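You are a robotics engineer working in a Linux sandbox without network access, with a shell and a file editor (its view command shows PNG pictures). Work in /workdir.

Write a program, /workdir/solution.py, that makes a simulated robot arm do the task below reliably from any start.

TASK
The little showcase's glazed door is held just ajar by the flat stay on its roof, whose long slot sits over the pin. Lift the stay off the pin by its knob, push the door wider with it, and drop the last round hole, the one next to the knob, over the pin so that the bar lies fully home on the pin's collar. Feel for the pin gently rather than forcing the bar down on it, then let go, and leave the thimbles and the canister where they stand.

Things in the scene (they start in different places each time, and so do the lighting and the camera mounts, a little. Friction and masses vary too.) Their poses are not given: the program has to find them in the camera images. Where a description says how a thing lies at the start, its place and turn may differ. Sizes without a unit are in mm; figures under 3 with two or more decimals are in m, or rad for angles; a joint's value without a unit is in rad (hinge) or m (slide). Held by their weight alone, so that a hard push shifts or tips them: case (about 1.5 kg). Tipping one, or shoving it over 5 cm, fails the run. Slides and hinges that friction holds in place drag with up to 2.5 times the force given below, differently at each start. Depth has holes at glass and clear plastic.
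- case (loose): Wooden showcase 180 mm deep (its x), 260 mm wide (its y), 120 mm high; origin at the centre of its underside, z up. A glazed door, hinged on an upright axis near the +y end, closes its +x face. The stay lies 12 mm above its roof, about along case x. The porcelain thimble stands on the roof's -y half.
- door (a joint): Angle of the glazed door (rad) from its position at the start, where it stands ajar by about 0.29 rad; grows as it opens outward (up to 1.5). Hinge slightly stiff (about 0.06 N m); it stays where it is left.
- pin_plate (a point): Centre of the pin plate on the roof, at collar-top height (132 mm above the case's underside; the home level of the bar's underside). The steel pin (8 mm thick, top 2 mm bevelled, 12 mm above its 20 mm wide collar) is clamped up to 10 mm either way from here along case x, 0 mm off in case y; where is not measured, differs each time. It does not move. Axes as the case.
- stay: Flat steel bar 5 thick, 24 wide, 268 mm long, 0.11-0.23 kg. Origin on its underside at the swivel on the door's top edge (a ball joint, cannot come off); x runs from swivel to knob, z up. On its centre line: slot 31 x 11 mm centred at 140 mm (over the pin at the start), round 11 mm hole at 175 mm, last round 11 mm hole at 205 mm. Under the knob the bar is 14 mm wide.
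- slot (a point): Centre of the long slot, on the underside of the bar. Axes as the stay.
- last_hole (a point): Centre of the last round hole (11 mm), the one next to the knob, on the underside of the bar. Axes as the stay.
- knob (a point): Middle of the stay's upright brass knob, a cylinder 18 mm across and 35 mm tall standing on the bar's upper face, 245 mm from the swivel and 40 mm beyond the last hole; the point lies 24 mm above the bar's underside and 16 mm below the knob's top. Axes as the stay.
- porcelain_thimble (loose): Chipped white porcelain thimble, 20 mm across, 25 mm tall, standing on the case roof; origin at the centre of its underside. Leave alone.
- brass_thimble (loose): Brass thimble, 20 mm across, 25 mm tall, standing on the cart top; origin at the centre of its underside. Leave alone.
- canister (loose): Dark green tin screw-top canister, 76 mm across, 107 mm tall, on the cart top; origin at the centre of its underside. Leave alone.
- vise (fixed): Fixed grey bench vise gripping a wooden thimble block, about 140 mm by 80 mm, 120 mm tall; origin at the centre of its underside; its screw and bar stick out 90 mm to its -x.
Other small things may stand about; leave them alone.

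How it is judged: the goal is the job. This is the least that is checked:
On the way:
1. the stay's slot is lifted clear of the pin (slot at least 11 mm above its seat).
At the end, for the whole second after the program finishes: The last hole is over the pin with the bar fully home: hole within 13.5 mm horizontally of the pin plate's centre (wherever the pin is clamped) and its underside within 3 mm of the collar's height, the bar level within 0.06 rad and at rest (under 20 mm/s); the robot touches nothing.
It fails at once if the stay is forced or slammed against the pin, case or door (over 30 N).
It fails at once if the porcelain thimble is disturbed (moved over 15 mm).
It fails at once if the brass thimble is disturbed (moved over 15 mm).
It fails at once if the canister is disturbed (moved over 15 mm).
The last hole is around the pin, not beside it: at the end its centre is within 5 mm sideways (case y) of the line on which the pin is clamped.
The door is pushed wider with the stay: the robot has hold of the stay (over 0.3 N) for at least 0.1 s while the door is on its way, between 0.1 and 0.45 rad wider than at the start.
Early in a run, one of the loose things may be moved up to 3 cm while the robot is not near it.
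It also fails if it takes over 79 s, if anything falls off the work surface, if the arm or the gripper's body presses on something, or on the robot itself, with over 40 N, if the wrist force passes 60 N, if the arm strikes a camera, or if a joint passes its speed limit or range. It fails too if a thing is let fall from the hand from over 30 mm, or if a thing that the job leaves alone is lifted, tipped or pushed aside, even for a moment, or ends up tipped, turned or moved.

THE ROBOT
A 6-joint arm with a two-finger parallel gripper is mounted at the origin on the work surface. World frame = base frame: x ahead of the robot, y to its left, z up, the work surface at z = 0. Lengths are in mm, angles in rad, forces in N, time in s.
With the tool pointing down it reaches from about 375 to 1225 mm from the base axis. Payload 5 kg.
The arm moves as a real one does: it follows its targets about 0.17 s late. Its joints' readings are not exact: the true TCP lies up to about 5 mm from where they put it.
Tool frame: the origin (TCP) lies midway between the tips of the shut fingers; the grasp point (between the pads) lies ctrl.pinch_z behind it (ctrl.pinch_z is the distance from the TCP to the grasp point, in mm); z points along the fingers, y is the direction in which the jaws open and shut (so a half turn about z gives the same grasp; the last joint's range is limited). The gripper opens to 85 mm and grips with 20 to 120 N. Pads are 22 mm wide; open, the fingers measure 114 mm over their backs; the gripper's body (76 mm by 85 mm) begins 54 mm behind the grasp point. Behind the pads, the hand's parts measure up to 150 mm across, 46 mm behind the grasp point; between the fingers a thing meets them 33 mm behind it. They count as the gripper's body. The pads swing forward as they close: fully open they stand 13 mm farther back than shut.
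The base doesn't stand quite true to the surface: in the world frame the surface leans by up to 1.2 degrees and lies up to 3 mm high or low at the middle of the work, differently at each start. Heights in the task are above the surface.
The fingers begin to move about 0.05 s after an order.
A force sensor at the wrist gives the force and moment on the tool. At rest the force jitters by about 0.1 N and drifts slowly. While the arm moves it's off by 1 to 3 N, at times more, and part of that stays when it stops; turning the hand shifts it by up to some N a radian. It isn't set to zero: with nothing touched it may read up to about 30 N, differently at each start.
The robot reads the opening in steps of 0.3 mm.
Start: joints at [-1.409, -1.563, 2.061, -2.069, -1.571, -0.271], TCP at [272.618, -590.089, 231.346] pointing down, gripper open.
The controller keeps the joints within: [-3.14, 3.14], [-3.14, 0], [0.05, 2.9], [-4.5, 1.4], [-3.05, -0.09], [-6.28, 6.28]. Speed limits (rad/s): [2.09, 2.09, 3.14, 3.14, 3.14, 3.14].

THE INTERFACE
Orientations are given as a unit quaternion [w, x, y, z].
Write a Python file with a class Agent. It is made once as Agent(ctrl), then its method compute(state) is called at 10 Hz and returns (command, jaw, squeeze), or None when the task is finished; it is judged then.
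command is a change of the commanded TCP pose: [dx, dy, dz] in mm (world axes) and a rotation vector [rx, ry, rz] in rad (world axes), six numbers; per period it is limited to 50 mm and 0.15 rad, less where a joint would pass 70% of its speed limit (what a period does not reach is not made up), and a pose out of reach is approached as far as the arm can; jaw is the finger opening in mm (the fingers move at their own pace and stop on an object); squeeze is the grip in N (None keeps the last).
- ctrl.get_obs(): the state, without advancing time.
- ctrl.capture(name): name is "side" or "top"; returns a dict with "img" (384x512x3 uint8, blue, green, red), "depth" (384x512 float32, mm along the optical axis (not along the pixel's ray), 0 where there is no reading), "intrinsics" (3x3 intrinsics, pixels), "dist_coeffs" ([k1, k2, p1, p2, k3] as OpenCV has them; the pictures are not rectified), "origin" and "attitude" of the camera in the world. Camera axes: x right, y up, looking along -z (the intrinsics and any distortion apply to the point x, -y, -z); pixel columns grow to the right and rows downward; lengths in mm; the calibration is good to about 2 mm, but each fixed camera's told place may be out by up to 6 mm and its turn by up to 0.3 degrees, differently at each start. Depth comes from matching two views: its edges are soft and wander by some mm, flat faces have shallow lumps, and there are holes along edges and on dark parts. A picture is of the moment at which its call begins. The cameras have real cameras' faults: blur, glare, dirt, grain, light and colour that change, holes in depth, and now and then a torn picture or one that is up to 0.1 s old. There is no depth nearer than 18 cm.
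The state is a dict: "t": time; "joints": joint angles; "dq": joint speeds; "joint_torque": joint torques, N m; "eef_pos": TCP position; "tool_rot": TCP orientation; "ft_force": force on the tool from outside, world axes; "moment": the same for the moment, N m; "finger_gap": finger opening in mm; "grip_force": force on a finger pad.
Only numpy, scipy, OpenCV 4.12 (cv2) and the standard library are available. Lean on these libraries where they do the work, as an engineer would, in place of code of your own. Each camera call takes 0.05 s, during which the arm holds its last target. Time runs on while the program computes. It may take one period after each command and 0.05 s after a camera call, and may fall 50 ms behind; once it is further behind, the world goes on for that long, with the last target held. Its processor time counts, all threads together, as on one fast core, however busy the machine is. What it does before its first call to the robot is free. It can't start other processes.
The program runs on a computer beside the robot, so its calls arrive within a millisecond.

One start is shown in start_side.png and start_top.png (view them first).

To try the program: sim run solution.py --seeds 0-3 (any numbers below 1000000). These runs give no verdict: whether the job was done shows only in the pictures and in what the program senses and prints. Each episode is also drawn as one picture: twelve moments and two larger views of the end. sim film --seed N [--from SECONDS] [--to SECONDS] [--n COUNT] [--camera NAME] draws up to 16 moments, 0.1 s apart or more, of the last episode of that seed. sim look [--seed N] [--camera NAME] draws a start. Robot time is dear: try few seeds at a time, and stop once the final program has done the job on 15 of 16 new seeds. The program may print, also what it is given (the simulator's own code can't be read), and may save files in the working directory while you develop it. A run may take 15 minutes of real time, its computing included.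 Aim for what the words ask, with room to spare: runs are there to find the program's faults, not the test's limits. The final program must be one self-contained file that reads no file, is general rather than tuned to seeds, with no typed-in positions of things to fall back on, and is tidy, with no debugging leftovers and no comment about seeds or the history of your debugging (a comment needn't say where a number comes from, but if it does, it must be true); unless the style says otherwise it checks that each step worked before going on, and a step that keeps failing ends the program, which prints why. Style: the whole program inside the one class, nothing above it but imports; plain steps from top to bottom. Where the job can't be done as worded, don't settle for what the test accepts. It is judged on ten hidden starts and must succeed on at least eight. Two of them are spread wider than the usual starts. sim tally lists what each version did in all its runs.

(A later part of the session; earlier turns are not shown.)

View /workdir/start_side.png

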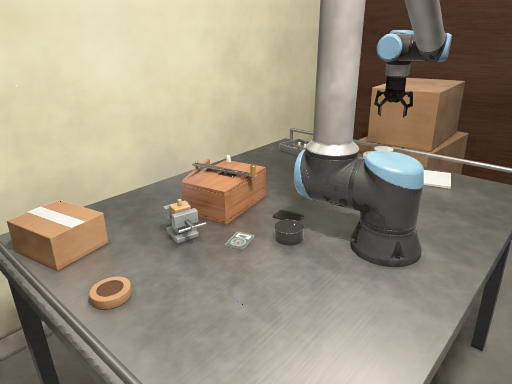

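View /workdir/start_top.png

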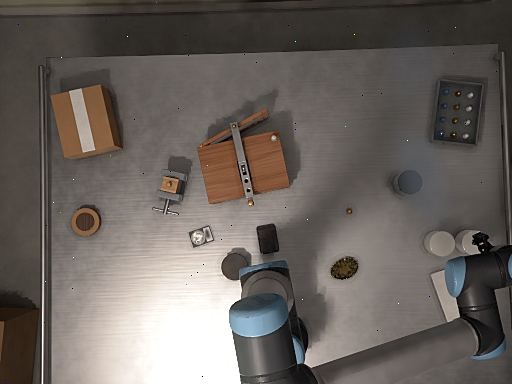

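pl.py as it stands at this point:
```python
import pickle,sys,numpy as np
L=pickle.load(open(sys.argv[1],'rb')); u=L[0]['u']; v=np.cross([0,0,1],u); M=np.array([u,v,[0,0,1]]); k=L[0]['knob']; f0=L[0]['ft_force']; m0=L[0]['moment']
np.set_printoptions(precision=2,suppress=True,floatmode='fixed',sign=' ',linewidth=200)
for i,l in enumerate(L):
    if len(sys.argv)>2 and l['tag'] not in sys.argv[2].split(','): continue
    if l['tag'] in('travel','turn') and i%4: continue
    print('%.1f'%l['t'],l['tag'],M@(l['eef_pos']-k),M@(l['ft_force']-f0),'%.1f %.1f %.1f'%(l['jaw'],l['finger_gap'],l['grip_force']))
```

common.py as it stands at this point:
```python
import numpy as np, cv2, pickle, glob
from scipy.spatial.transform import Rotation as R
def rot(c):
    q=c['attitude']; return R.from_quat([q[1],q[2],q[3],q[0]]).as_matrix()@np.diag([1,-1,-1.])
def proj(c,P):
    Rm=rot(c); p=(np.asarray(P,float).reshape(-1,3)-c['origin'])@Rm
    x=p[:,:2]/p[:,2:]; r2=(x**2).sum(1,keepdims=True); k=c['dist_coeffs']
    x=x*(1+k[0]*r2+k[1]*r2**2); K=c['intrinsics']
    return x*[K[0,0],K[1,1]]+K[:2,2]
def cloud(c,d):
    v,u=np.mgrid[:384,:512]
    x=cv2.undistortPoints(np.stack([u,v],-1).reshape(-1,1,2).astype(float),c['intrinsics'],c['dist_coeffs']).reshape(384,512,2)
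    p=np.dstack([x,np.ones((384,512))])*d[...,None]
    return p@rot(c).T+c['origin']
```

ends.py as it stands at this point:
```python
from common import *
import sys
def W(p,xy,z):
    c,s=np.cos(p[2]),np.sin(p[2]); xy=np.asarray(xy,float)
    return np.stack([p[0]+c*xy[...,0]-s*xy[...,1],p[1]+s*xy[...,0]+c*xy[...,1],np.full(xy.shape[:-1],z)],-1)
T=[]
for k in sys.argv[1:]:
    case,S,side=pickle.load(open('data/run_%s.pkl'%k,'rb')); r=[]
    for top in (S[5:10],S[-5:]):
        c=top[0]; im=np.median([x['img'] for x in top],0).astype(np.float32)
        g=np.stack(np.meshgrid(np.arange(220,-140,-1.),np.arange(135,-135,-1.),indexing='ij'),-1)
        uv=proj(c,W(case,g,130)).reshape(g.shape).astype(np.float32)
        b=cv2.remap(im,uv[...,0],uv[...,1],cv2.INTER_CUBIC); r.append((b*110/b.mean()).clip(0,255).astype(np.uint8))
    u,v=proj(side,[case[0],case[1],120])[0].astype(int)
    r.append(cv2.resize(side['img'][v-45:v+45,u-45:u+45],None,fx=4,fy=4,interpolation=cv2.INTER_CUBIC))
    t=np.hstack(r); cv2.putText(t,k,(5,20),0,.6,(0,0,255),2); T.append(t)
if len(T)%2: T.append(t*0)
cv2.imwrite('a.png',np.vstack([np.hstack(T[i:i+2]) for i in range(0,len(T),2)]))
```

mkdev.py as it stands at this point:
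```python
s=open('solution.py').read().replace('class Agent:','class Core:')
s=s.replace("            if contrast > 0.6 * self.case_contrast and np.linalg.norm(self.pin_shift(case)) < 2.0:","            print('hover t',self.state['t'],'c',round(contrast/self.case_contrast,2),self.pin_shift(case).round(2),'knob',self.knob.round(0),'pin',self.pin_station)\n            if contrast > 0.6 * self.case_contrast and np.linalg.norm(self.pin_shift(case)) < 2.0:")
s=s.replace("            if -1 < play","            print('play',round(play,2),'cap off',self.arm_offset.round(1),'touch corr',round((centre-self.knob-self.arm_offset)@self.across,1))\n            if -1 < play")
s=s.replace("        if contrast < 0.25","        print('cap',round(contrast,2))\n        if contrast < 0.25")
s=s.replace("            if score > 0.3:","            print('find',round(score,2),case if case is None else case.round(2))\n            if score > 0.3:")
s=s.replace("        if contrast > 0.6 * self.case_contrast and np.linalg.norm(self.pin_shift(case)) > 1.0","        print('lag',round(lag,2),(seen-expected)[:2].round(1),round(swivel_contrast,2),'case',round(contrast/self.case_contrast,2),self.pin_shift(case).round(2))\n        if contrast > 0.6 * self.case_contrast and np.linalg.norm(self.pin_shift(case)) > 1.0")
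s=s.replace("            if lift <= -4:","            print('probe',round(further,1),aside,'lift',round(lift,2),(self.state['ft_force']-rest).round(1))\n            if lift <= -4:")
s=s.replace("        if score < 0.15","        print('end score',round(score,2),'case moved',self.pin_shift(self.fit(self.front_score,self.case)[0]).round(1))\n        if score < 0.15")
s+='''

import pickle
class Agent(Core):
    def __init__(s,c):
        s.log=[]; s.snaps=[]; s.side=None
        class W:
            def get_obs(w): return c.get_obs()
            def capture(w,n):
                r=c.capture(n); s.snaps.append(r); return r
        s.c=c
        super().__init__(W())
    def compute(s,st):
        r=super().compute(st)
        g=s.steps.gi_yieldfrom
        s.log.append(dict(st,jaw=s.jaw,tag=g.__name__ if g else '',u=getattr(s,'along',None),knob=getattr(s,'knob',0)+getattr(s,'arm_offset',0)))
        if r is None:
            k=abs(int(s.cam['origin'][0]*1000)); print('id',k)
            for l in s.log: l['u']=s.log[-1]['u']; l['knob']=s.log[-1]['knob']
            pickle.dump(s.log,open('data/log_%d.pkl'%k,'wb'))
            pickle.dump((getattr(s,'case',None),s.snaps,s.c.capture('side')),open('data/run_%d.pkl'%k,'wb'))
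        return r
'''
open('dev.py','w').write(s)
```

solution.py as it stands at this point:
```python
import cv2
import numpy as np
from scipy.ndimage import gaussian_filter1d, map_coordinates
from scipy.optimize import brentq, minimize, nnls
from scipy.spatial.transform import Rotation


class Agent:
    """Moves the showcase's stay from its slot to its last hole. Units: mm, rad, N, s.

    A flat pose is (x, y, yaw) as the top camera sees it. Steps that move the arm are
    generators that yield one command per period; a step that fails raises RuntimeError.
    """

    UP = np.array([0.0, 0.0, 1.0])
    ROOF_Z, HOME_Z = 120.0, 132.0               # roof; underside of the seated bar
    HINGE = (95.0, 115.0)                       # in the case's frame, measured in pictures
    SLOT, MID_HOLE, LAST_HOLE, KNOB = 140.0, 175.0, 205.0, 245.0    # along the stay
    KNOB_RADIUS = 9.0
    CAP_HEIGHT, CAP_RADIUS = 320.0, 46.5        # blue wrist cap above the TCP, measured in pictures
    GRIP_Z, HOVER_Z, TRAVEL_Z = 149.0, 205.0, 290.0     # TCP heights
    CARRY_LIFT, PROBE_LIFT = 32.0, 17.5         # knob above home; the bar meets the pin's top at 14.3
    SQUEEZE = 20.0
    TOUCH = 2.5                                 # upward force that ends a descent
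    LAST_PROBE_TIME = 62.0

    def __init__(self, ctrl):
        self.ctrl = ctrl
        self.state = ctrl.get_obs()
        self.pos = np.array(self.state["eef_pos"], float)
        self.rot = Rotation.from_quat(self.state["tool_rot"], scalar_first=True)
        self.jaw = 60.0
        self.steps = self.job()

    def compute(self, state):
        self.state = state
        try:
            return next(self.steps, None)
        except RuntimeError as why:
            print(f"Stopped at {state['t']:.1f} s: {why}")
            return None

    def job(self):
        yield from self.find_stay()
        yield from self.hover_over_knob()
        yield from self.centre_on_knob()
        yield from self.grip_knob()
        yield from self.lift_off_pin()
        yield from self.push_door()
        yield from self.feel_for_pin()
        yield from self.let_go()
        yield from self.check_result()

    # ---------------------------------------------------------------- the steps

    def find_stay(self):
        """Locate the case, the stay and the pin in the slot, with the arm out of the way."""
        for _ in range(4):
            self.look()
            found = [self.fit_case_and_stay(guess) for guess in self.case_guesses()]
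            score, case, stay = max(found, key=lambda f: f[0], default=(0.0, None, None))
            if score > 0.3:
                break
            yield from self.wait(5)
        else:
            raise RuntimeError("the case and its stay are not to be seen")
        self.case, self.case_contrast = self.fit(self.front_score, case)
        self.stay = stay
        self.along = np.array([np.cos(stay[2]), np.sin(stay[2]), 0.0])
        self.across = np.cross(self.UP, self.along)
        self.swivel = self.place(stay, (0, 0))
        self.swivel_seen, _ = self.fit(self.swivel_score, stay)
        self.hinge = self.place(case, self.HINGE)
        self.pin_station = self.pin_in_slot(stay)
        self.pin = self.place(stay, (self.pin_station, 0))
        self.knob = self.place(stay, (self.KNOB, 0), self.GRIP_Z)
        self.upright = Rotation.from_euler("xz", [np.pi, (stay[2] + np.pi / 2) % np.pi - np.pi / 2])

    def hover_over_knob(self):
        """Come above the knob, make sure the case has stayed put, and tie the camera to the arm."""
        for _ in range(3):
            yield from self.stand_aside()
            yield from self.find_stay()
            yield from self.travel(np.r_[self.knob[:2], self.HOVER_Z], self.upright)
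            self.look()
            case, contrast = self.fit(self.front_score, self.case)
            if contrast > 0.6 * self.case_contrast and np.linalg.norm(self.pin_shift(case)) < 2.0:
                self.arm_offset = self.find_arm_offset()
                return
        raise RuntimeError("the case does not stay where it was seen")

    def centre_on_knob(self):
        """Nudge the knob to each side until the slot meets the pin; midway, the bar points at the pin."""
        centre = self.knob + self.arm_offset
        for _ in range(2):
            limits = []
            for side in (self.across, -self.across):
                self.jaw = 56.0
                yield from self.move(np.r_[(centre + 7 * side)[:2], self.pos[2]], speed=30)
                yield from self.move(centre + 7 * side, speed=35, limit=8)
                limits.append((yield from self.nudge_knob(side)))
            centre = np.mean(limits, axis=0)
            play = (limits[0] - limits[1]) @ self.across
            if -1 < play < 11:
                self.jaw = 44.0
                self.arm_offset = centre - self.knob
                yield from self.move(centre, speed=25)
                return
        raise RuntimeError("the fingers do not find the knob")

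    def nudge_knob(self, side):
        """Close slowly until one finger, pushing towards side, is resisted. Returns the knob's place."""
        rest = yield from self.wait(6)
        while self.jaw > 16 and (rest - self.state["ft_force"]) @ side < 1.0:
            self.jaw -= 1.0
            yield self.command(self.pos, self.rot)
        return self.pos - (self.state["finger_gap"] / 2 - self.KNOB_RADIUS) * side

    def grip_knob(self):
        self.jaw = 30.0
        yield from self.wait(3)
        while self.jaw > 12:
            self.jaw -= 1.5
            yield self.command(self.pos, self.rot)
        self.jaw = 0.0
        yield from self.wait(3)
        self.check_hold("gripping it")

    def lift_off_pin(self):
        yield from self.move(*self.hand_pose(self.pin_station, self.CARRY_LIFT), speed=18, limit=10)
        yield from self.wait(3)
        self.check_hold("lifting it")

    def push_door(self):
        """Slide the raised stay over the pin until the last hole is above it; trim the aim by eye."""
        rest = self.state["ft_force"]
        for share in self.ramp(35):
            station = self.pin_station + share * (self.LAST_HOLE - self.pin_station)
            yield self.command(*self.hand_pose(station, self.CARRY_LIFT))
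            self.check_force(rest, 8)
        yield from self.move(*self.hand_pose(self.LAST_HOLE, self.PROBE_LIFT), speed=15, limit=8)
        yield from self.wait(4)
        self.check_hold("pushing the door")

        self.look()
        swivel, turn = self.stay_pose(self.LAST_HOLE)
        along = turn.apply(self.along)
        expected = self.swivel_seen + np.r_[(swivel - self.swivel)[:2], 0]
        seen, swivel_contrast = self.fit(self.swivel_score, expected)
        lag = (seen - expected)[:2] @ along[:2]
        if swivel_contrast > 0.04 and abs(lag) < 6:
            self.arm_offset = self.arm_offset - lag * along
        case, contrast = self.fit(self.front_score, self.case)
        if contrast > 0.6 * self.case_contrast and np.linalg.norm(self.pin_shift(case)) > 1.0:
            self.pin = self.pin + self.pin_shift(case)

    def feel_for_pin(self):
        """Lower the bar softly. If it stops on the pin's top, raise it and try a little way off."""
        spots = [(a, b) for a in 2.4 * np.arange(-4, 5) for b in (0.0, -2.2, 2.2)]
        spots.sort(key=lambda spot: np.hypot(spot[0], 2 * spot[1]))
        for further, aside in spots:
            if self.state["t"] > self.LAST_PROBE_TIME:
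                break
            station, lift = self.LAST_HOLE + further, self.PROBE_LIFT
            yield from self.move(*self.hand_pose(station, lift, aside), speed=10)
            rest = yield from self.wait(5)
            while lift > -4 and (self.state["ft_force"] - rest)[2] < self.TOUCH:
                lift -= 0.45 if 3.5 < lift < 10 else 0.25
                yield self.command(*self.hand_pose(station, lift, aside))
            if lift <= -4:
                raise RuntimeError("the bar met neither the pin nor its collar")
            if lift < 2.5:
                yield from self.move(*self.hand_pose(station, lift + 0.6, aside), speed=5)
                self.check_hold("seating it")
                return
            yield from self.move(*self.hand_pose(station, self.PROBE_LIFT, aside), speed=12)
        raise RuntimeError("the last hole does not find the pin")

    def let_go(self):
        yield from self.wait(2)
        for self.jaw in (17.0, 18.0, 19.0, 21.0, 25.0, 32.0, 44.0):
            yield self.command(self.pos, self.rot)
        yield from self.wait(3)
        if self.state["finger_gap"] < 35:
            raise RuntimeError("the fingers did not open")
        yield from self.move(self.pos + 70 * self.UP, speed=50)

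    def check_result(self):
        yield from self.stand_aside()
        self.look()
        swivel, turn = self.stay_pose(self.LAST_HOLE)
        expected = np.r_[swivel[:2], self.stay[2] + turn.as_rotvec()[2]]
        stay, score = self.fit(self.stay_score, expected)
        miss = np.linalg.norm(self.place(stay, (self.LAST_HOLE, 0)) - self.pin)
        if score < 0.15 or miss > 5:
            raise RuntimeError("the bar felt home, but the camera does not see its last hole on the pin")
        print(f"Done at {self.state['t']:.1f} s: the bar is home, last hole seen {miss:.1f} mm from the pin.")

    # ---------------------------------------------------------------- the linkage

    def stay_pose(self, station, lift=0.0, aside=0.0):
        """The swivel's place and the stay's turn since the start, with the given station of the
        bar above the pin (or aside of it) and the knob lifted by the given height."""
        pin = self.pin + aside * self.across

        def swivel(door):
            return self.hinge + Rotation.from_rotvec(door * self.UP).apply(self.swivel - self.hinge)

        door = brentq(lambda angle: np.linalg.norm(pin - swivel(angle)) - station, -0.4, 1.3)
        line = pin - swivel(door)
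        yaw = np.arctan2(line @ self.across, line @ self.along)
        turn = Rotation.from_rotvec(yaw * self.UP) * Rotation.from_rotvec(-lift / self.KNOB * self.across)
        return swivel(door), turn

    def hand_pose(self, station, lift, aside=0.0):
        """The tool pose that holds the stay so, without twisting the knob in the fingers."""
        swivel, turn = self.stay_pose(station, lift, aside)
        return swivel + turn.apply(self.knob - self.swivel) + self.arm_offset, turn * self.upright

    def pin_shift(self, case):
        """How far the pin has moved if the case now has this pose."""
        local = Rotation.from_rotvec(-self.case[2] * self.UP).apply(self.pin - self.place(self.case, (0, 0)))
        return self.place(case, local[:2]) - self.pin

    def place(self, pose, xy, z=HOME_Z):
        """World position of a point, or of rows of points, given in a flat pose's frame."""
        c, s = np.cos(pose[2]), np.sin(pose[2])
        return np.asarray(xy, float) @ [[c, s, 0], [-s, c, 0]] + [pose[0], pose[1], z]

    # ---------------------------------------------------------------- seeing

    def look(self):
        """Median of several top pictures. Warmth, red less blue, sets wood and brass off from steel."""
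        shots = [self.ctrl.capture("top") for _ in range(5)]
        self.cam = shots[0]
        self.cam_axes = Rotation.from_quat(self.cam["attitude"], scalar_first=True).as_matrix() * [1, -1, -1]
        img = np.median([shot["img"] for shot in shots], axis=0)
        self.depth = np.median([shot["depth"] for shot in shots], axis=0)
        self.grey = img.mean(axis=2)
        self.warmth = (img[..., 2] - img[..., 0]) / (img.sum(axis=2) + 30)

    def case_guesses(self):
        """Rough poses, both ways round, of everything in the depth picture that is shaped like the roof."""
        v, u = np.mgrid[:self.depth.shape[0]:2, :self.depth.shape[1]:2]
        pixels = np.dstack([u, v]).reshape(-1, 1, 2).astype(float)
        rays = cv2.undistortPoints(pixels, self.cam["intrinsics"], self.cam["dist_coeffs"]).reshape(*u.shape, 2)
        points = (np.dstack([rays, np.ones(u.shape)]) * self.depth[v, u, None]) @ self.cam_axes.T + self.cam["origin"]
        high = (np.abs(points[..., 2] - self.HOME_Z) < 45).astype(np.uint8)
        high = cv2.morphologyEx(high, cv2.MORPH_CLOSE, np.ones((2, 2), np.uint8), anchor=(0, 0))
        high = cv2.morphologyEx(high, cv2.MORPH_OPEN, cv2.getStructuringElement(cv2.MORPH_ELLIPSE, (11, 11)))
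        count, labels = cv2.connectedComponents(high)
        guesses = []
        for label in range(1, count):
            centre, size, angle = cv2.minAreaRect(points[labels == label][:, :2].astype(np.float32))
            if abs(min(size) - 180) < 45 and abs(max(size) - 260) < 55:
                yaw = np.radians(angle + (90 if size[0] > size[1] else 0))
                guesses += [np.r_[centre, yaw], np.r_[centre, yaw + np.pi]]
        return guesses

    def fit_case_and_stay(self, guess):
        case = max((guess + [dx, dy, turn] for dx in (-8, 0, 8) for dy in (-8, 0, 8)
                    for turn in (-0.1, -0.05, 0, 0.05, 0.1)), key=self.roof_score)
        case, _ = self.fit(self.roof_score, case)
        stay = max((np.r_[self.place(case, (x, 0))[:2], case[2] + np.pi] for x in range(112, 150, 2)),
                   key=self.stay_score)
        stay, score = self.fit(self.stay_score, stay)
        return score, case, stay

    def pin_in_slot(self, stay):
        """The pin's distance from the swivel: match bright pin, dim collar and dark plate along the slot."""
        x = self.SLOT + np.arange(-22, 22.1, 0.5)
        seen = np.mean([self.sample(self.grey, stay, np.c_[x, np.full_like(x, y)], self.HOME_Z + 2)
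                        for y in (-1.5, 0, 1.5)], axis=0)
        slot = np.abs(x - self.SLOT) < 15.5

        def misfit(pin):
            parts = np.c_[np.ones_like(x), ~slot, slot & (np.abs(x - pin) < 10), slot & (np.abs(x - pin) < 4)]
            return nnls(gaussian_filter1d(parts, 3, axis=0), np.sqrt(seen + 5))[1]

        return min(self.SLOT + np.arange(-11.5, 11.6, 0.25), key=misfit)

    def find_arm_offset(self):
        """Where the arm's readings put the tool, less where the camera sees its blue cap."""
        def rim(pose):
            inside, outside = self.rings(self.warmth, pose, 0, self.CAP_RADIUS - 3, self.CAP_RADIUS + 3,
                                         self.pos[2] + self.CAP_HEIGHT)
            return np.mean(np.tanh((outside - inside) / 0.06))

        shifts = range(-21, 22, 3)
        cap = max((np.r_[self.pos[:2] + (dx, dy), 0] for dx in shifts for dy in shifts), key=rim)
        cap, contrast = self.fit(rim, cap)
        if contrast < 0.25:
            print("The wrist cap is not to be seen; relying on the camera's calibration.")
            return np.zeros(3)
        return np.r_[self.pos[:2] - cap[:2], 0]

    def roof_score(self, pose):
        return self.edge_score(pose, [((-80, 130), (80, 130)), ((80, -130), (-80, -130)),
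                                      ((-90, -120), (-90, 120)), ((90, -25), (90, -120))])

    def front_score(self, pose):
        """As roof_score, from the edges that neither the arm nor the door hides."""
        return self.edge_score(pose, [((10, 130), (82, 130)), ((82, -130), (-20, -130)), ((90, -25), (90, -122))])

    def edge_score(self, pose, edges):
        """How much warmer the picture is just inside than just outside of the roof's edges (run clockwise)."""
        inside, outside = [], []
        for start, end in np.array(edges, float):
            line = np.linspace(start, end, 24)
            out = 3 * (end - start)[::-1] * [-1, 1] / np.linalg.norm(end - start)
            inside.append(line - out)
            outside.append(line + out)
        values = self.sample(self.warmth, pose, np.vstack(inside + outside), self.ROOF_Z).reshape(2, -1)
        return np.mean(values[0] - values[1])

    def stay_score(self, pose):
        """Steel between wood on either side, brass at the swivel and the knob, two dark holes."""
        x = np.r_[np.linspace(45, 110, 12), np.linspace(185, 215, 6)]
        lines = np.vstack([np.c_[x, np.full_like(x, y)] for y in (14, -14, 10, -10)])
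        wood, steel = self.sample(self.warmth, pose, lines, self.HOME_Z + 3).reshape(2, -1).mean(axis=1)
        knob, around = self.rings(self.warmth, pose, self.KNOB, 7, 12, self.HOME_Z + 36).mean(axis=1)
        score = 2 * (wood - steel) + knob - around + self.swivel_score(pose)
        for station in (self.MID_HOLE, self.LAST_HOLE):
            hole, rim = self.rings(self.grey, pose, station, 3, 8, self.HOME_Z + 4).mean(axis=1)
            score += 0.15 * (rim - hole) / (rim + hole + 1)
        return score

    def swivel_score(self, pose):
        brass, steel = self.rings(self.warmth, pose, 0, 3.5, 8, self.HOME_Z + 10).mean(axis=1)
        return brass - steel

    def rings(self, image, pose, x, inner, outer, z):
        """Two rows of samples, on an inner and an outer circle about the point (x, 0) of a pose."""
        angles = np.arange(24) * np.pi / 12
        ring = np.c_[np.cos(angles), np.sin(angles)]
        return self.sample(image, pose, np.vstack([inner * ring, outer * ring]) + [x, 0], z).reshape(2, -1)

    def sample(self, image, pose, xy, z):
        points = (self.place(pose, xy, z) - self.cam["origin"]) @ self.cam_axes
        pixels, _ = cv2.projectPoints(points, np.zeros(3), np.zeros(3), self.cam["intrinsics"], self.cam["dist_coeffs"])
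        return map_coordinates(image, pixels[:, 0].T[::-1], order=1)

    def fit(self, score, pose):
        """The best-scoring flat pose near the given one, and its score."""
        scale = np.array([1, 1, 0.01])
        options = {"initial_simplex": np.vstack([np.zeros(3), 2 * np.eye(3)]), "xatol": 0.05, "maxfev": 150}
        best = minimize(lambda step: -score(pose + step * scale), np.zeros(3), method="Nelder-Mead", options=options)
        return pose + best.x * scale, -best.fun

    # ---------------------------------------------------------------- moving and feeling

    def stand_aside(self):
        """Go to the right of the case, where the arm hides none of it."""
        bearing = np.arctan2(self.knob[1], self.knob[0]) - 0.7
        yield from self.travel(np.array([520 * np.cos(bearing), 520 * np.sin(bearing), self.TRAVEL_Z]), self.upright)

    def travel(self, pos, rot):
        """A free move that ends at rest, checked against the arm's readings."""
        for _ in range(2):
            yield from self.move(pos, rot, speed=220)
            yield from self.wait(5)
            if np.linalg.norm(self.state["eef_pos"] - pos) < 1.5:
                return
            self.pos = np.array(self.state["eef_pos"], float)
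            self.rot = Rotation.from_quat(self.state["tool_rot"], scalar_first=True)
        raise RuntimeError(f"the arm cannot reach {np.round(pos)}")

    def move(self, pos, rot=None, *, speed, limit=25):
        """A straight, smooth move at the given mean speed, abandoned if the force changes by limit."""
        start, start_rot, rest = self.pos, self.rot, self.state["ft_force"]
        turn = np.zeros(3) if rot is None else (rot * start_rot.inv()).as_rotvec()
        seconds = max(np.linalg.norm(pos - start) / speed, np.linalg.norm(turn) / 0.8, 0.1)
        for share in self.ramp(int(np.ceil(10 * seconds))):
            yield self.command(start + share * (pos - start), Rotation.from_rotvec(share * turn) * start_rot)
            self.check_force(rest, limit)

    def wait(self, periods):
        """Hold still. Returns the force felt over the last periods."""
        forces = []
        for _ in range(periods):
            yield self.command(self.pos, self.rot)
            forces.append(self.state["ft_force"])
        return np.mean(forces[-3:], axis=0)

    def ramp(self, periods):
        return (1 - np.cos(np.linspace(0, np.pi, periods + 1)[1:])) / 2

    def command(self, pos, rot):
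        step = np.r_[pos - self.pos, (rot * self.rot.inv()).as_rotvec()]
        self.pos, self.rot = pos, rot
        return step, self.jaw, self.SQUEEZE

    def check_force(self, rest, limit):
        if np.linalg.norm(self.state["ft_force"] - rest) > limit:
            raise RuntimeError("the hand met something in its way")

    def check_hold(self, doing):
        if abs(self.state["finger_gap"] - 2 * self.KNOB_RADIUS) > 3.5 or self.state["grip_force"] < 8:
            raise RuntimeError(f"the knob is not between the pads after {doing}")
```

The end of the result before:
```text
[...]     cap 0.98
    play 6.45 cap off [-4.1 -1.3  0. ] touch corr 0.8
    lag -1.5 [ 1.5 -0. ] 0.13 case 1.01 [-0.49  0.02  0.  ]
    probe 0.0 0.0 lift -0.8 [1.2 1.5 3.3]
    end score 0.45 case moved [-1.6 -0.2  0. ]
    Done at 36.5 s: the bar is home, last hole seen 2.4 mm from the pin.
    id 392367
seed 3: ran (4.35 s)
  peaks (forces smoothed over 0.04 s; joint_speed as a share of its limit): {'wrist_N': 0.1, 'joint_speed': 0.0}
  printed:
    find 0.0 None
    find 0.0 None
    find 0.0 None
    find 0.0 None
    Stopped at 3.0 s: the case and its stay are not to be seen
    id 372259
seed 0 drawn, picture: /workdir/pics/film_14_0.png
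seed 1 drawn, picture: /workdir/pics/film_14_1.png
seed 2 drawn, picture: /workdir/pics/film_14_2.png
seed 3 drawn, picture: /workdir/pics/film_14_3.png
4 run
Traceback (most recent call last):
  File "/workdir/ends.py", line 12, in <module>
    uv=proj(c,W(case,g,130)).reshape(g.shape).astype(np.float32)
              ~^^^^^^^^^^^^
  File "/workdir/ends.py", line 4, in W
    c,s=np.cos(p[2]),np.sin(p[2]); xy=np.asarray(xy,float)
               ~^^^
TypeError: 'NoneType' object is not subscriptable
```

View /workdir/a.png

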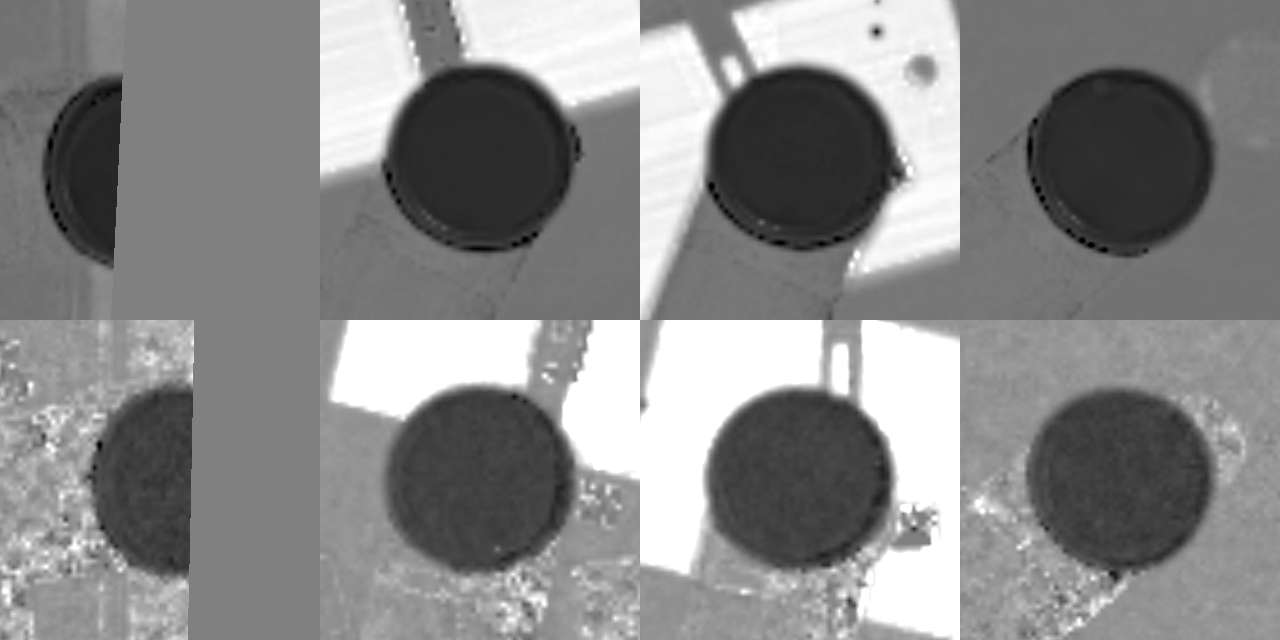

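```bash
cd /workdir; python3 pl.py data/log_392367.pkl feel_for_pin,let_go | awk 'NR%2'; python3 pl.py data/log_406283.pkl feel_for_pin | awk 'NR%3==0'
cat > v7.py <<'E'
from common import *
T=[]
for f in sorted(glob.glob('data/g_*')):
    d=pickle.load(open(f,'rb')); c=d['top'][0]
    P=cloud(c,np.median([x['depth'] for x in d['top'][:5]],0))[::2,::2]
    h=(abs(P[...,2]-132)<45).astype(np.uint8)
    h2=cv2.morphologyEx(h, cv2.MORPH_CLOSE, np.ones((2, 2), np.uint8), anchor=(0, 0))
    o=cv2.morphologyEx(h2,cv2.MORPH_OPEN,cv2.getStructuringElement(cv2.MORPH_ELLIPSE,(11,11)))
    T.append(cv2.resize(np.dstack([h,h2,o])*255,None,fx=2,fy=2,interpolation=0))
cv2.imwrite('b.png',np.vstack([np.hstack(T[:3]),np.hstack(T[3:])]))
E
python3 v7.py; python3 ends.py 406283 392367
```

View /workdir/b.png

View /workdir/a.png

```text
24.5 feel_for_pin [-63.59   6.58  17.38] [-0.02  0.10 -0.69] 0.0 17.0 19.5
25.0 feel_for_pin [-63.25   6.67  17.42] [-1.05 -0.12 -0.70] 0.0 17.0 19.5
25.2 feel_for_pin [-62.34   6.83  17.42] [-0.89 -0.05 -1.38] 0.0 17.0 19.5
25.4 feel_for_pin [-62.22   6.86  17.42] [-0.99 -0.09 -1.33] 0.0 17.0 19.5
25.6 feel_for_pin [-62.20   6.86  17.41] [-0.98  0.12 -1.17] 0.0 17.0 19.5
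25.8 feel_for_pin [-62.16   6.87  17.08] [-0.83  0.14 -1.16] 0.0 17.0 19.5
26.0 feel_for_pin [-62.09   6.88  16.59] [-1.08  0.35 -0.98] 0.0 17.0 19.5
26.2 feel_for_pin [-62.00   6.89  16.08] [-0.94  0.35 -1.02] 0.0 17.0 19.5
26.4 feel_for_pin [-61.94   6.90  15.59] [-0.65  0.29 -1.00] 0.0 17.0 19.5
26.6 feel_for_pin [-61.87   6.92  15.09] [-0.80  0.51 -1.30] 0.0 17.0 19.5
26.8 feel_for_pin [-61.80   6.93  14.58] [-0.52  0.66 -0.94] 0.0 17.0 19.5
27.0 feel_for_pin [-61.73   6.94  14.09] [-0.01  0.84 -0.97] 0.0 17.0 19.5
27.2 feel_for_pin [-61.67   6.95  13.59] [-0.31  0.53 -1.00] 0.0 17.0 19.5
27.4 feel_for_pin [-61.60   6.96  13.09] [ 0.23  0.56 -1.07] 0.0 17.0 19.5
27.6 feel_for_pin [-61.54   6.97  12.59] [-0.08  0.80 -0.57] 0.0 17.0 19.6
27.8 feel_for_pin [-61.53   6.98  12.14] [-0.26  0.05  0.19] 0.0 17.0 19.6
28.0 feel_for_pin [-61.56   6.97  11.72] [-1.04 -0.42  0.84] 0.0 17.0 19.7
28.2 feel_for_pin [-61.58   6.96  11.27] [-2.78 -1.28 -0.75] 0.0 17.0 19.6
28.4 feel_for_pin [-61.60   6.96  10.81] [-3.32 -1.74 -0.34] 0.0 17.0 19.6
28.6 feel_for_pin [-61.56   6.95  10.33] [-3.16 -1.27 -0.39] 0.0 17.0 19.7
28.8 feel_for_pin [-61.49   6.96   9.71] [-3.18 -1.57 -0.43] 0.0 17.0 19.7
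29.0 feel_for_pin [-61.37   6.98   8.84] [-3.39 -1.78 -0.40] 0.0 17.0 19.7
29.2 feel_for_pin [-61.29   6.99   7.94] [-2.99 -1.40 -0.28] 0.0 17.0 19.7
29.4 feel_for_pin [-61.20   7.01   7.05] [-2.84 -1.79 -0.12] 0.0 17.0 19.7
29.6 feel_for_pin [-61.10   7.03   6.14] [-2.72 -1.48 -0.43] 0.0 17.0 19.7
29.8 feel_for_pin [-61.02   7.03   5.24] [-2.29 -1.67 -0.54] 0.0 17.0 19.7
30.0 feel_for_pin [-60.94   7.05   4.35] [-2.26 -1.18 -0.23] 0.0 17.0 19.7
30.2 feel_for_pin [-60.86   7.07   3.56] [-2.50 -1.95 -0.45] 0.0 17.0 19.7
30.4 feel_for_pin [-60.82   7.07   3.02] [-2.59 -1.76 -0.53] 0.0 17.0 19.7
30.6 feel_for_pin [-60.78   7.07   2.52] [-2.76 -1.56 -0.50] 0.0 17.0 19.7
30.8 feel_for_pin [-60.75   7.08   2.03] [-2.48 -1.73 -0.38] 0.0 17.0 19.7
31.0 feel_for_pin [-60.71   7.09   1.52] [-2.53 -1.69 -0.48] 0.0 17.0 19.7
31.2 feel_for_pin [-60.67   7.10   1.02] [-2.45 -1.60 -0.49] 0.0 17.0 19.7
31.4 feel_for_pin [-60.63   7.10   0.52] [-2.85 -1.78 -0.28] 0.0 17.0 19.7
31.6 feel_for_pin [-60.60   7.11   0.01] [-2.78 -1.62 -0.85] 0.0 17.0 19.7
31.8 feel_for_pin [-60.69   7.13  -0.28] [-0.00 -1.37  5.12] 0.0 17.0 20.2
32.0 let_go [-60.62   7.11  -0.13] [-2.84 -1.81 -1.11] 0.0 17.0 19.6
32.2 let_go [-60.54   7.12  -0.11] [-2.38 -1.84 -1.51] 18.0 17.0 19.6
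32.4 let_go [-60.42   7.18  -0.17] [ 0.15 -0.39 -0.12] 21.0 19.0 0.0
32.6 let_go [-60.37   7.19  -0.20] [ 0.16 -0.12  0.02] 32.0 24.8 0.0
32.8 let_go [-60.38   7.19  -0.19] [ 0.21 -0.08  0.23] 44.0 38.0 0.0
33.0 let_go [-60.38   7.18  -0.20] [ 0.43 -0.19 -0.12] 44.0 44.0 0.0
33.2 let_go [-60.38   7.20  -0.14] [ 0.27 -0.02 -0.17] 44.0 44.0 0.0
33.4 let_go [-60.33   7.20   2.13] [ 0.35  0.14 -0.47] 44.0 44.0 0.0
33.6 let_go [-60.36   7.20   9.94] [ 0.47 -0.07 -0.14] 44.0 44.0 0.0
33.8 let_go [-60.40   7.19  22.59] [ 0.32  0.04  0.08] 44.0 44.0 0.0
34.0 let_go [-60.45   7.19  37.67] [-1.09  0.96 -0.47] 44.0 44.0 0.0
34.2 let_go [-60.48   7.18  52.19] [-0.00 -0.05  0.21] 44.0 44.0 0.0
34.4 let_go [-60.48   7.18  63.27] [ 0.39 -0.00  0.65] 44.0 44.0 0.0
24.9 feel_for_pin [-67.89   7.30  17.41] [-0.94 -0.16 -1.71] 0.0 17.2 19.5
25.2 feel_for_pin [-66.91   6.61  17.41] [-0.91 -0.18 -1.89] 0.0 17.2 19.6
25.5 feel_for_pin [-66.88   6.58  17.40] [-0.86 -0.17 -1.66] 0.0 17.2 19.6
25.8 feel_for_pin [-66.81   6.60  16.83] [-0.92 -0.14 -1.16] 0.0 17.2 19.6
26.1 feel_for_pin [-66.70   6.62  16.09] [-0.83 -0.00 -0.85] 0.0 17.2 19.6
26.4 feel_for_pin [-66.59   6.64  15.34] [-0.75  0.32 -1.42] 0.0 17.2 19.6
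26.7 feel_for_pin [-66.50   6.66  14.60] [-0.57  0.00 -1.50] 0.0 17.2 19.6
27.0 feel_for_pin [-66.41   6.68  13.86] [-0.37  0.17 -1.50] 0.0 17.2 19.6
27.3 feel_for_pin [-66.32   6.70  13.11] [-0.71 -0.28 -1.51] 0.0 17.2 19.6
27.6 feel_for_pin [-66.22   6.71  12.35] [-0.65 -0.18 -1.20] 0.0 17.2 19.6
27.9 feel_for_pin [-66.13   6.73  11.62] [ 0.27  0.21 -0.29] 0.0 17.2 19.6
28.2 feel_for_pin [-66.13   6.74  10.93] [-1.05 -0.67 -0.70] 0.0 17.2 19.6
28.5 feel_for_pin [-66.13   6.76  10.24] [-1.86 -0.66 -0.77] 0.0 17.2 19.6
28.8 feel_for_pin [-66.07   6.77   9.25] [-2.56 -0.86 -0.70] 0.0 17.2 19.6
29.1 feel_for_pin [-66.01   6.80   7.97] [-3.18 -0.83 -0.47] 0.0 17.2 19.6
29.4 feel_for_pin [-65.92   6.81   6.67] [-3.54 -0.99 -0.47] 0.0 17.2 19.6
29.7 feel_for_pin [-65.84   6.84   5.35] [-3.76 -1.28 -1.18] 0.0 17.2 19.6
30.0 feel_for_pin [-65.72   6.85   4.01] [-3.90 -1.91 -0.61] 0.0 17.2 19.6
30.3 feel_for_pin [-65.67   6.87   3.15] [-4.07 -1.73 -0.41] 0.0 17.2 19.6
30.6 feel_for_pin [-65.60   6.88   2.38] [-4.21 -1.31 -0.48] 0.0 17.2 19.6
30.9 feel_for_pin [-65.56   6.88   1.65] [-4.15 -1.56 -0.02] 0.0 17.2 19.6
31.2 feel_for_pin [-65.52   6.89   0.91] [-4.22 -1.46 -0.27] 0.0 17.2 19.6
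31.5 feel_for_pin [-65.45   6.90   0.15] [-3.90 -1.68 -0.32] 0.0 17.2 19.6
31.8 feel_for_pin [-65.48   6.93  -0.50] [-1.65 -1.31  4.63] 0.0 17.2 20.1
```

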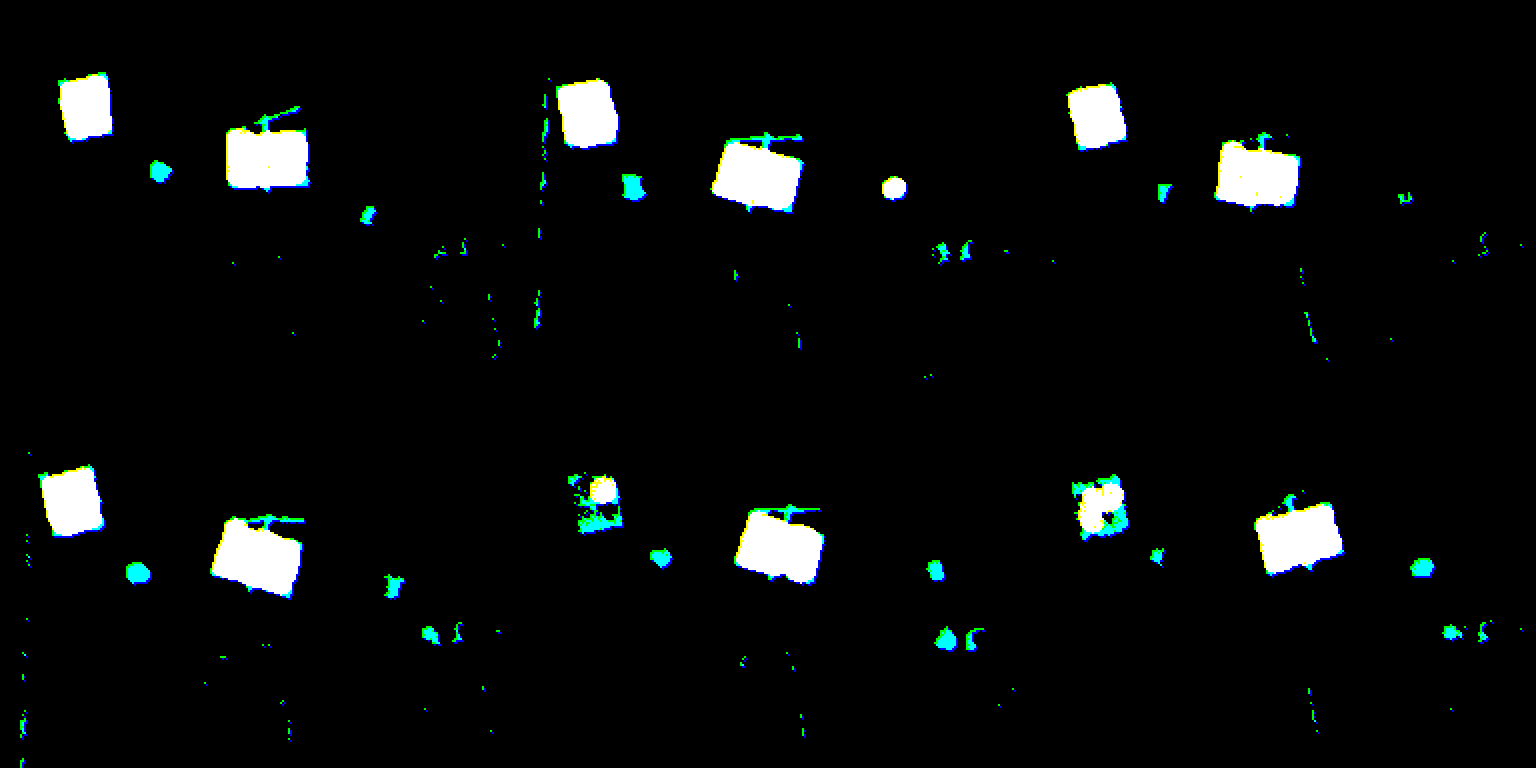

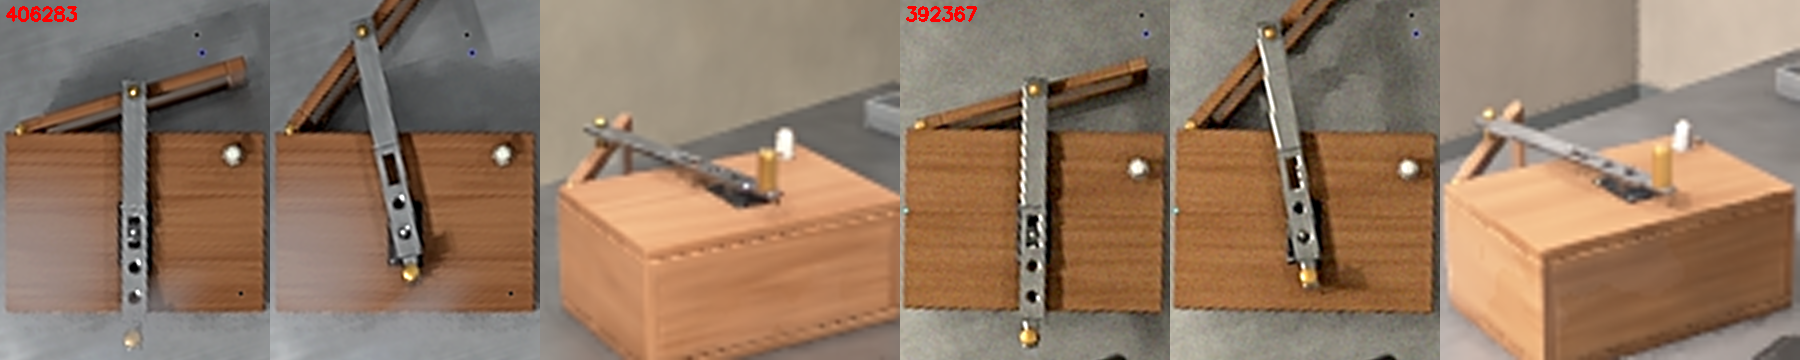

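```bash
cd /workdir; python3 - <<'E'
s=open('solution.py').read()
def rep(a,b):
    global s
    assert s.count(a)==1,a
    s=s.replace(a,b)
rep('''        high = (np.abs(points[..., 2] - self.HOME_Z) < 45).astype(np.uint8)
        high = cv2.morphologyEx(high, cv2.MORPH_CLOSE, np.ones((2, 2), np.uint8), anchor=(0, 0))
        high = cv2.morphologyEx(high, cv2.MORPH_OPEN, cv2.getStructuringElement(cv2.MORPH_ELLIPSE, (11, 11)))
        count, labels = cv2.connectedComponents(high)
''','''        high = np.abs(points[..., 2] - self.HOME_Z) < 45
        solid = cv2.morphologyEx(binary_fill_holes(high).astype(np.uint8), cv2.MORPH_OPEN,
                                 cv2.getStructuringElement(cv2.MORPH_ELLIPSE, (11, 11)))
        count, labels = cv2.connectedComponents(solid)
''')
rep("cv2.minAreaRect(points[labels == label][:, :2]","cv2.minAreaRect(points[high & (labels == label)][:, :2]")
rep("import gaussian_filter1d","import binary_fill_holes, gaussian_filter1d")
rep("np.linalg.norm(self.pin_shift(case)) < 2.0","np.linalg.norm(self.pin_shift(case)) < 3.0")
rep('''        swivel, turn = self.stay_pose(self.LAST_HOLE)
        along = turn.apply(self.along)
        expected = self.swivel_seen + np.r_[(swivel - self.swivel)[:2], 0]
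''','''        swivel, turn = self.stay_pose(self.LAST_HOLE, self.PROBE_LIFT)
        along = turn.apply(self.along) * [1, 1, 0]
        expected = self.swivel_seen + (swivel + turn.apply(self.BALL_RISE * self.UP) - self.swivel) * [1, 1, 0]
''')
rep("abs(lag) < 6:","1.5 < abs(lag) < 6:")
rep("np.linalg.norm(self.pin_shift(case)) > 1.0","np.linalg.norm(self.pin_shift(case)) > 2.0")
rep("3.5, 8, self.HOME_Z + 10)","3.5, 8, self.HOME_Z + self.BALL_RISE)")
rep("    KNOB_RADIUS = 9.0\n","    KNOB_RADIUS = 9.0\n    BALL_RISE = 10.0                            # the swivel's brass head above the bar's underside\n")
rep('''        yield from self.wait(3)
        while self.jaw > 12:''','''        self.free_force = yield from self.wait(5)
        while self.jaw > 12:''')
a=s.index("            station, lift = self.LAST_HOLE + further"); b=s.index('        raise RuntimeError("the last hole does not find')
s=s[:a]+'''            station = self.LAST_HOLE + further
            above = self.hand_pose(station, self.PROBE_LIFT, aside)
            yield from self.move(*above, speed=10)
            lift = yield from self.lower_until_touch(station, aside)
            if lift < 2.5:
                yield from self.move(self.pos + 0.6 * self.UP, speed=5)
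                self.check_hold("seating it")
                return
            yield from self.move(*above, speed=12)
'''+s[b:]
rep('''    def let_go(self):''','''    def lower_until_touch(self, station, aside):
        """Lower until the bar rests on something, giving way when the pin's bevel pushes it sideways.
        Returns the knob's height above home."""
        rest = yield from self.wait(5)
        lift, given = self.PROBE_LIFT, np.zeros(3)
        while (self.state["ft_force"] - rest)[2] < self.TOUCH:
            if lift < -4:
                raise RuntimeError("the bar met neither the pin nor its collar")
            push = (self.state["ft_force"] - self.free_force) * [1, 1, 0]
            if lift < 14 and np.linalg.norm(push) > 2.0:
                given = np.clip(given + 0.25 * push / np.linalg.norm(push), -3, 3)
            lift -= 0.45 if 3.5 < lift < 10 else 0.25
            pos, rot = self.hand_pose(station, lift, aside)
            yield self.command(pos + given, rot)
        return lift

    def let_go(self):''')
open('solution.py','w').write(s)
m=open('mkdev.py').read()
m=m.replace("< 2.0:","< 3.0:").replace("> 1.0","> 2.0")
a=m.index('s=s.replace("            if lift <= -4'); b=m.index('\n',a)
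m=m[:a]+'''s=s.replace("        return lift\\n","        print('probe',round(station-205,1),aside,'lift',round(lift,2),(self.state['ft_force']-rest).round(1),'given',round(given@self.along,2),round(given@self.across,2))\\n        return lift\\n")'''+m[b:]
open('mkdev.py','w').write(m)
E
cat > off.py <<'E'
import pickle,glob,numpy as np,time
from solution import Agent
class C:
    def __init__(s,d): s.d=d;s.i=0
    def get_obs(s): return s.d['st']
    def capture(s,n): s.i+=1; return s.d[n][s.i%8]
for f in sorted(glob.glob('data/g_*')):
    a=Agent(C(pickle.load(open(f,'rb')))); a.look()
    print(f,[round(a.fit_case_and_stay(g)[0],2) for g in a.case_guesses()])
E
python3 off.py && python3 mkdev.py && sim run dev.py --seeds 1,3,4,5 | tee out.txt; python3 ends.py $(awk '$1=="id"{print $2}' out.txt)
```

View /workdir/a.png

```text
data/g_372259.pkl [np.float64(1.02), np.float64(0.44)]
data/g_392367.pkl [np.float64(0.07), np.float64(0.06), np.float64(0.46), np.float64(0.97)]
data/g_398780.pkl [np.float64(0.31), np.float64(0.77)]
data/g_406283.pkl [np.float64(0.31), np.float64(0.74)]
data/g_412988.pkl [np.float64(0.42), np.float64(0.95)]
data/g_421634.pkl [np.float64(0.86), np.float64(0.37)]
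seed 1: ran (39.24 s, 0.24 s of it while the program computed)
  peaks (forces smoothed over 0.04 s; joint_speed as a share of its limit): {'wrist_N': 4.13, 'joint_speed': 0.32}
  printed:
    find 0.86 [ 6.0269e+02 -2.0120e+01  2.7000e-01]
    find 0.84 [ 6.0251e+02 -1.9960e+01  2.7000e-01]
    hover t 5.2417 c 1.0 [0.73 0.57 0.  ] knob [490. -51. 149.] pin 138.75
    cap 0.97
    play 6.95 cap off [  9.6 -10.8   0. ] touch corr 0.0
    lag 1.77 [-1.4 -1.1] 0.17 case 1.02 [-0.29  0.18  0.  ]
    probe 0.0 0.0 lift -1.55 [-1.1  0.2  2.8] given 0.25 0.01
    end score 0.38 case moved [-0.3 -0.   0. ]
    Done at 37.6 s: the bar is home, last hole seen 1.2 mm from the pin.
    id 421634
seed 3: ran (37.41 s, 0.31 s of it while the program computed)
  peaks (forces smoothed over 0.04 s; joint_speed as a share of its limit): {'wrist_N': 6.26, 'joint_speed': 0.32}
  printed:
    find 1.02 [5.6609e+02 1.2490e+01 6.0000e-02]
    find 1.02 [5.6606e+02 1.2500e+01 6.0000e-02]
    hover t 4.8583 c 1.01 [-0.22 -0.01  0.  ] knob [450.   8. 149.] pin 136.0
    cap 0.98
    play 7.46 cap off [2.8 4.6 0. ] touch corr -1.8
    lag 0.57 [-0.3 -0.9] 0.21 case 1.0 [-0.15 -0.01  0.  ]
    probe 0.0 0.0 lift 0.7 [-2.1  0.4  4.4] given 0.0 0.0
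    end score 0.48 case moved [0.  0.1 0. ]
    Done at 35.8 s: the bar is home, last hole seen 0.2 mm from the pin.
    id 372259
seed 4: ran (45.33 s, 0.23 s of it while the program computed)
  peaks (forces smoothed over 0.04 s; joint_speed as a share of its limit): {'wrist_N': 6.97, 'joint_speed': 0.32}
  printed:
    find 0.95 [576.37   6.93   6.03]
    find 0.91 [576.27   7.23   6.03]
    hover t 4.925 c 1.01 [ 0.54 -0.44  0.  ] knob [463.  37. 149.] pin 135.0
    cap 0.97
    play 6.95 cap off [ 8.6 -0.1  0. ] touch corr 0.0
    lag 1.15 [-1.1  1.5] 0.16 case 1.0 [ 0.4  -0.06  0.  ]
    probe 0.0 0.0 lift 11.25 [2.7 0.3 2.9] given 0.25 -0.02
    probe -2.4 0.0 lift 13.0 [-2.9  0.6  3.5] given 0.0 0.0
    probe 2.4 0.0 lift -1.3 [-0.9  0.3  5.1] given 0.49 0.08
    end score 0.52 case moved [-1.  0.  0.]
    Done at 43.7 s: the bar is home, last hole seen 2.0 mm from the pin.
    id 412988
seed 5: ran (38.33 s, 0.23 s of it while the program computed)
  peaks (forces smoothed over 0.04 s; joint_speed as a share of its limit): {'wrist_N': 9.89, 'joint_speed': 0.31}
  printed:
    find 0.77 [520.79  96.9    6.15]
    find 0.76 [520.75  96.9    6.15]
    hover t 5.325 c 1.0 [0.19 0.02 0.  ] knob [405. 113. 149.] pin 148.5
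    cap 0.91
    play 6.45 cap off [ 5.3 -0.2  0. ] touch corr 1.3
    lag 1.52 [-1.5  0.2] 0.13 case 1.01 [0.32 0.88 0.  ]
    probe 0.0 0.0 lift -0.8 [-2.6  0.2  5.9] given 0.23 -0.09
    end score 0.37 case moved [-0.4  0.2  0. ]
    Done at 36.7 s: the bar is home, last hole seen 1.5 mm from the pin.
    id 398780
seed 1 drawn, picture: /workdir/pics/film_18_1.png
seed 3 drawn, picture: /workdir/pics/film_18_3.png
seed 4 drawn, picture: /workdir/pics/film_18_4.png
seed 5 drawn, picture: /workdir/pics/film_18_5.png
4 run
```

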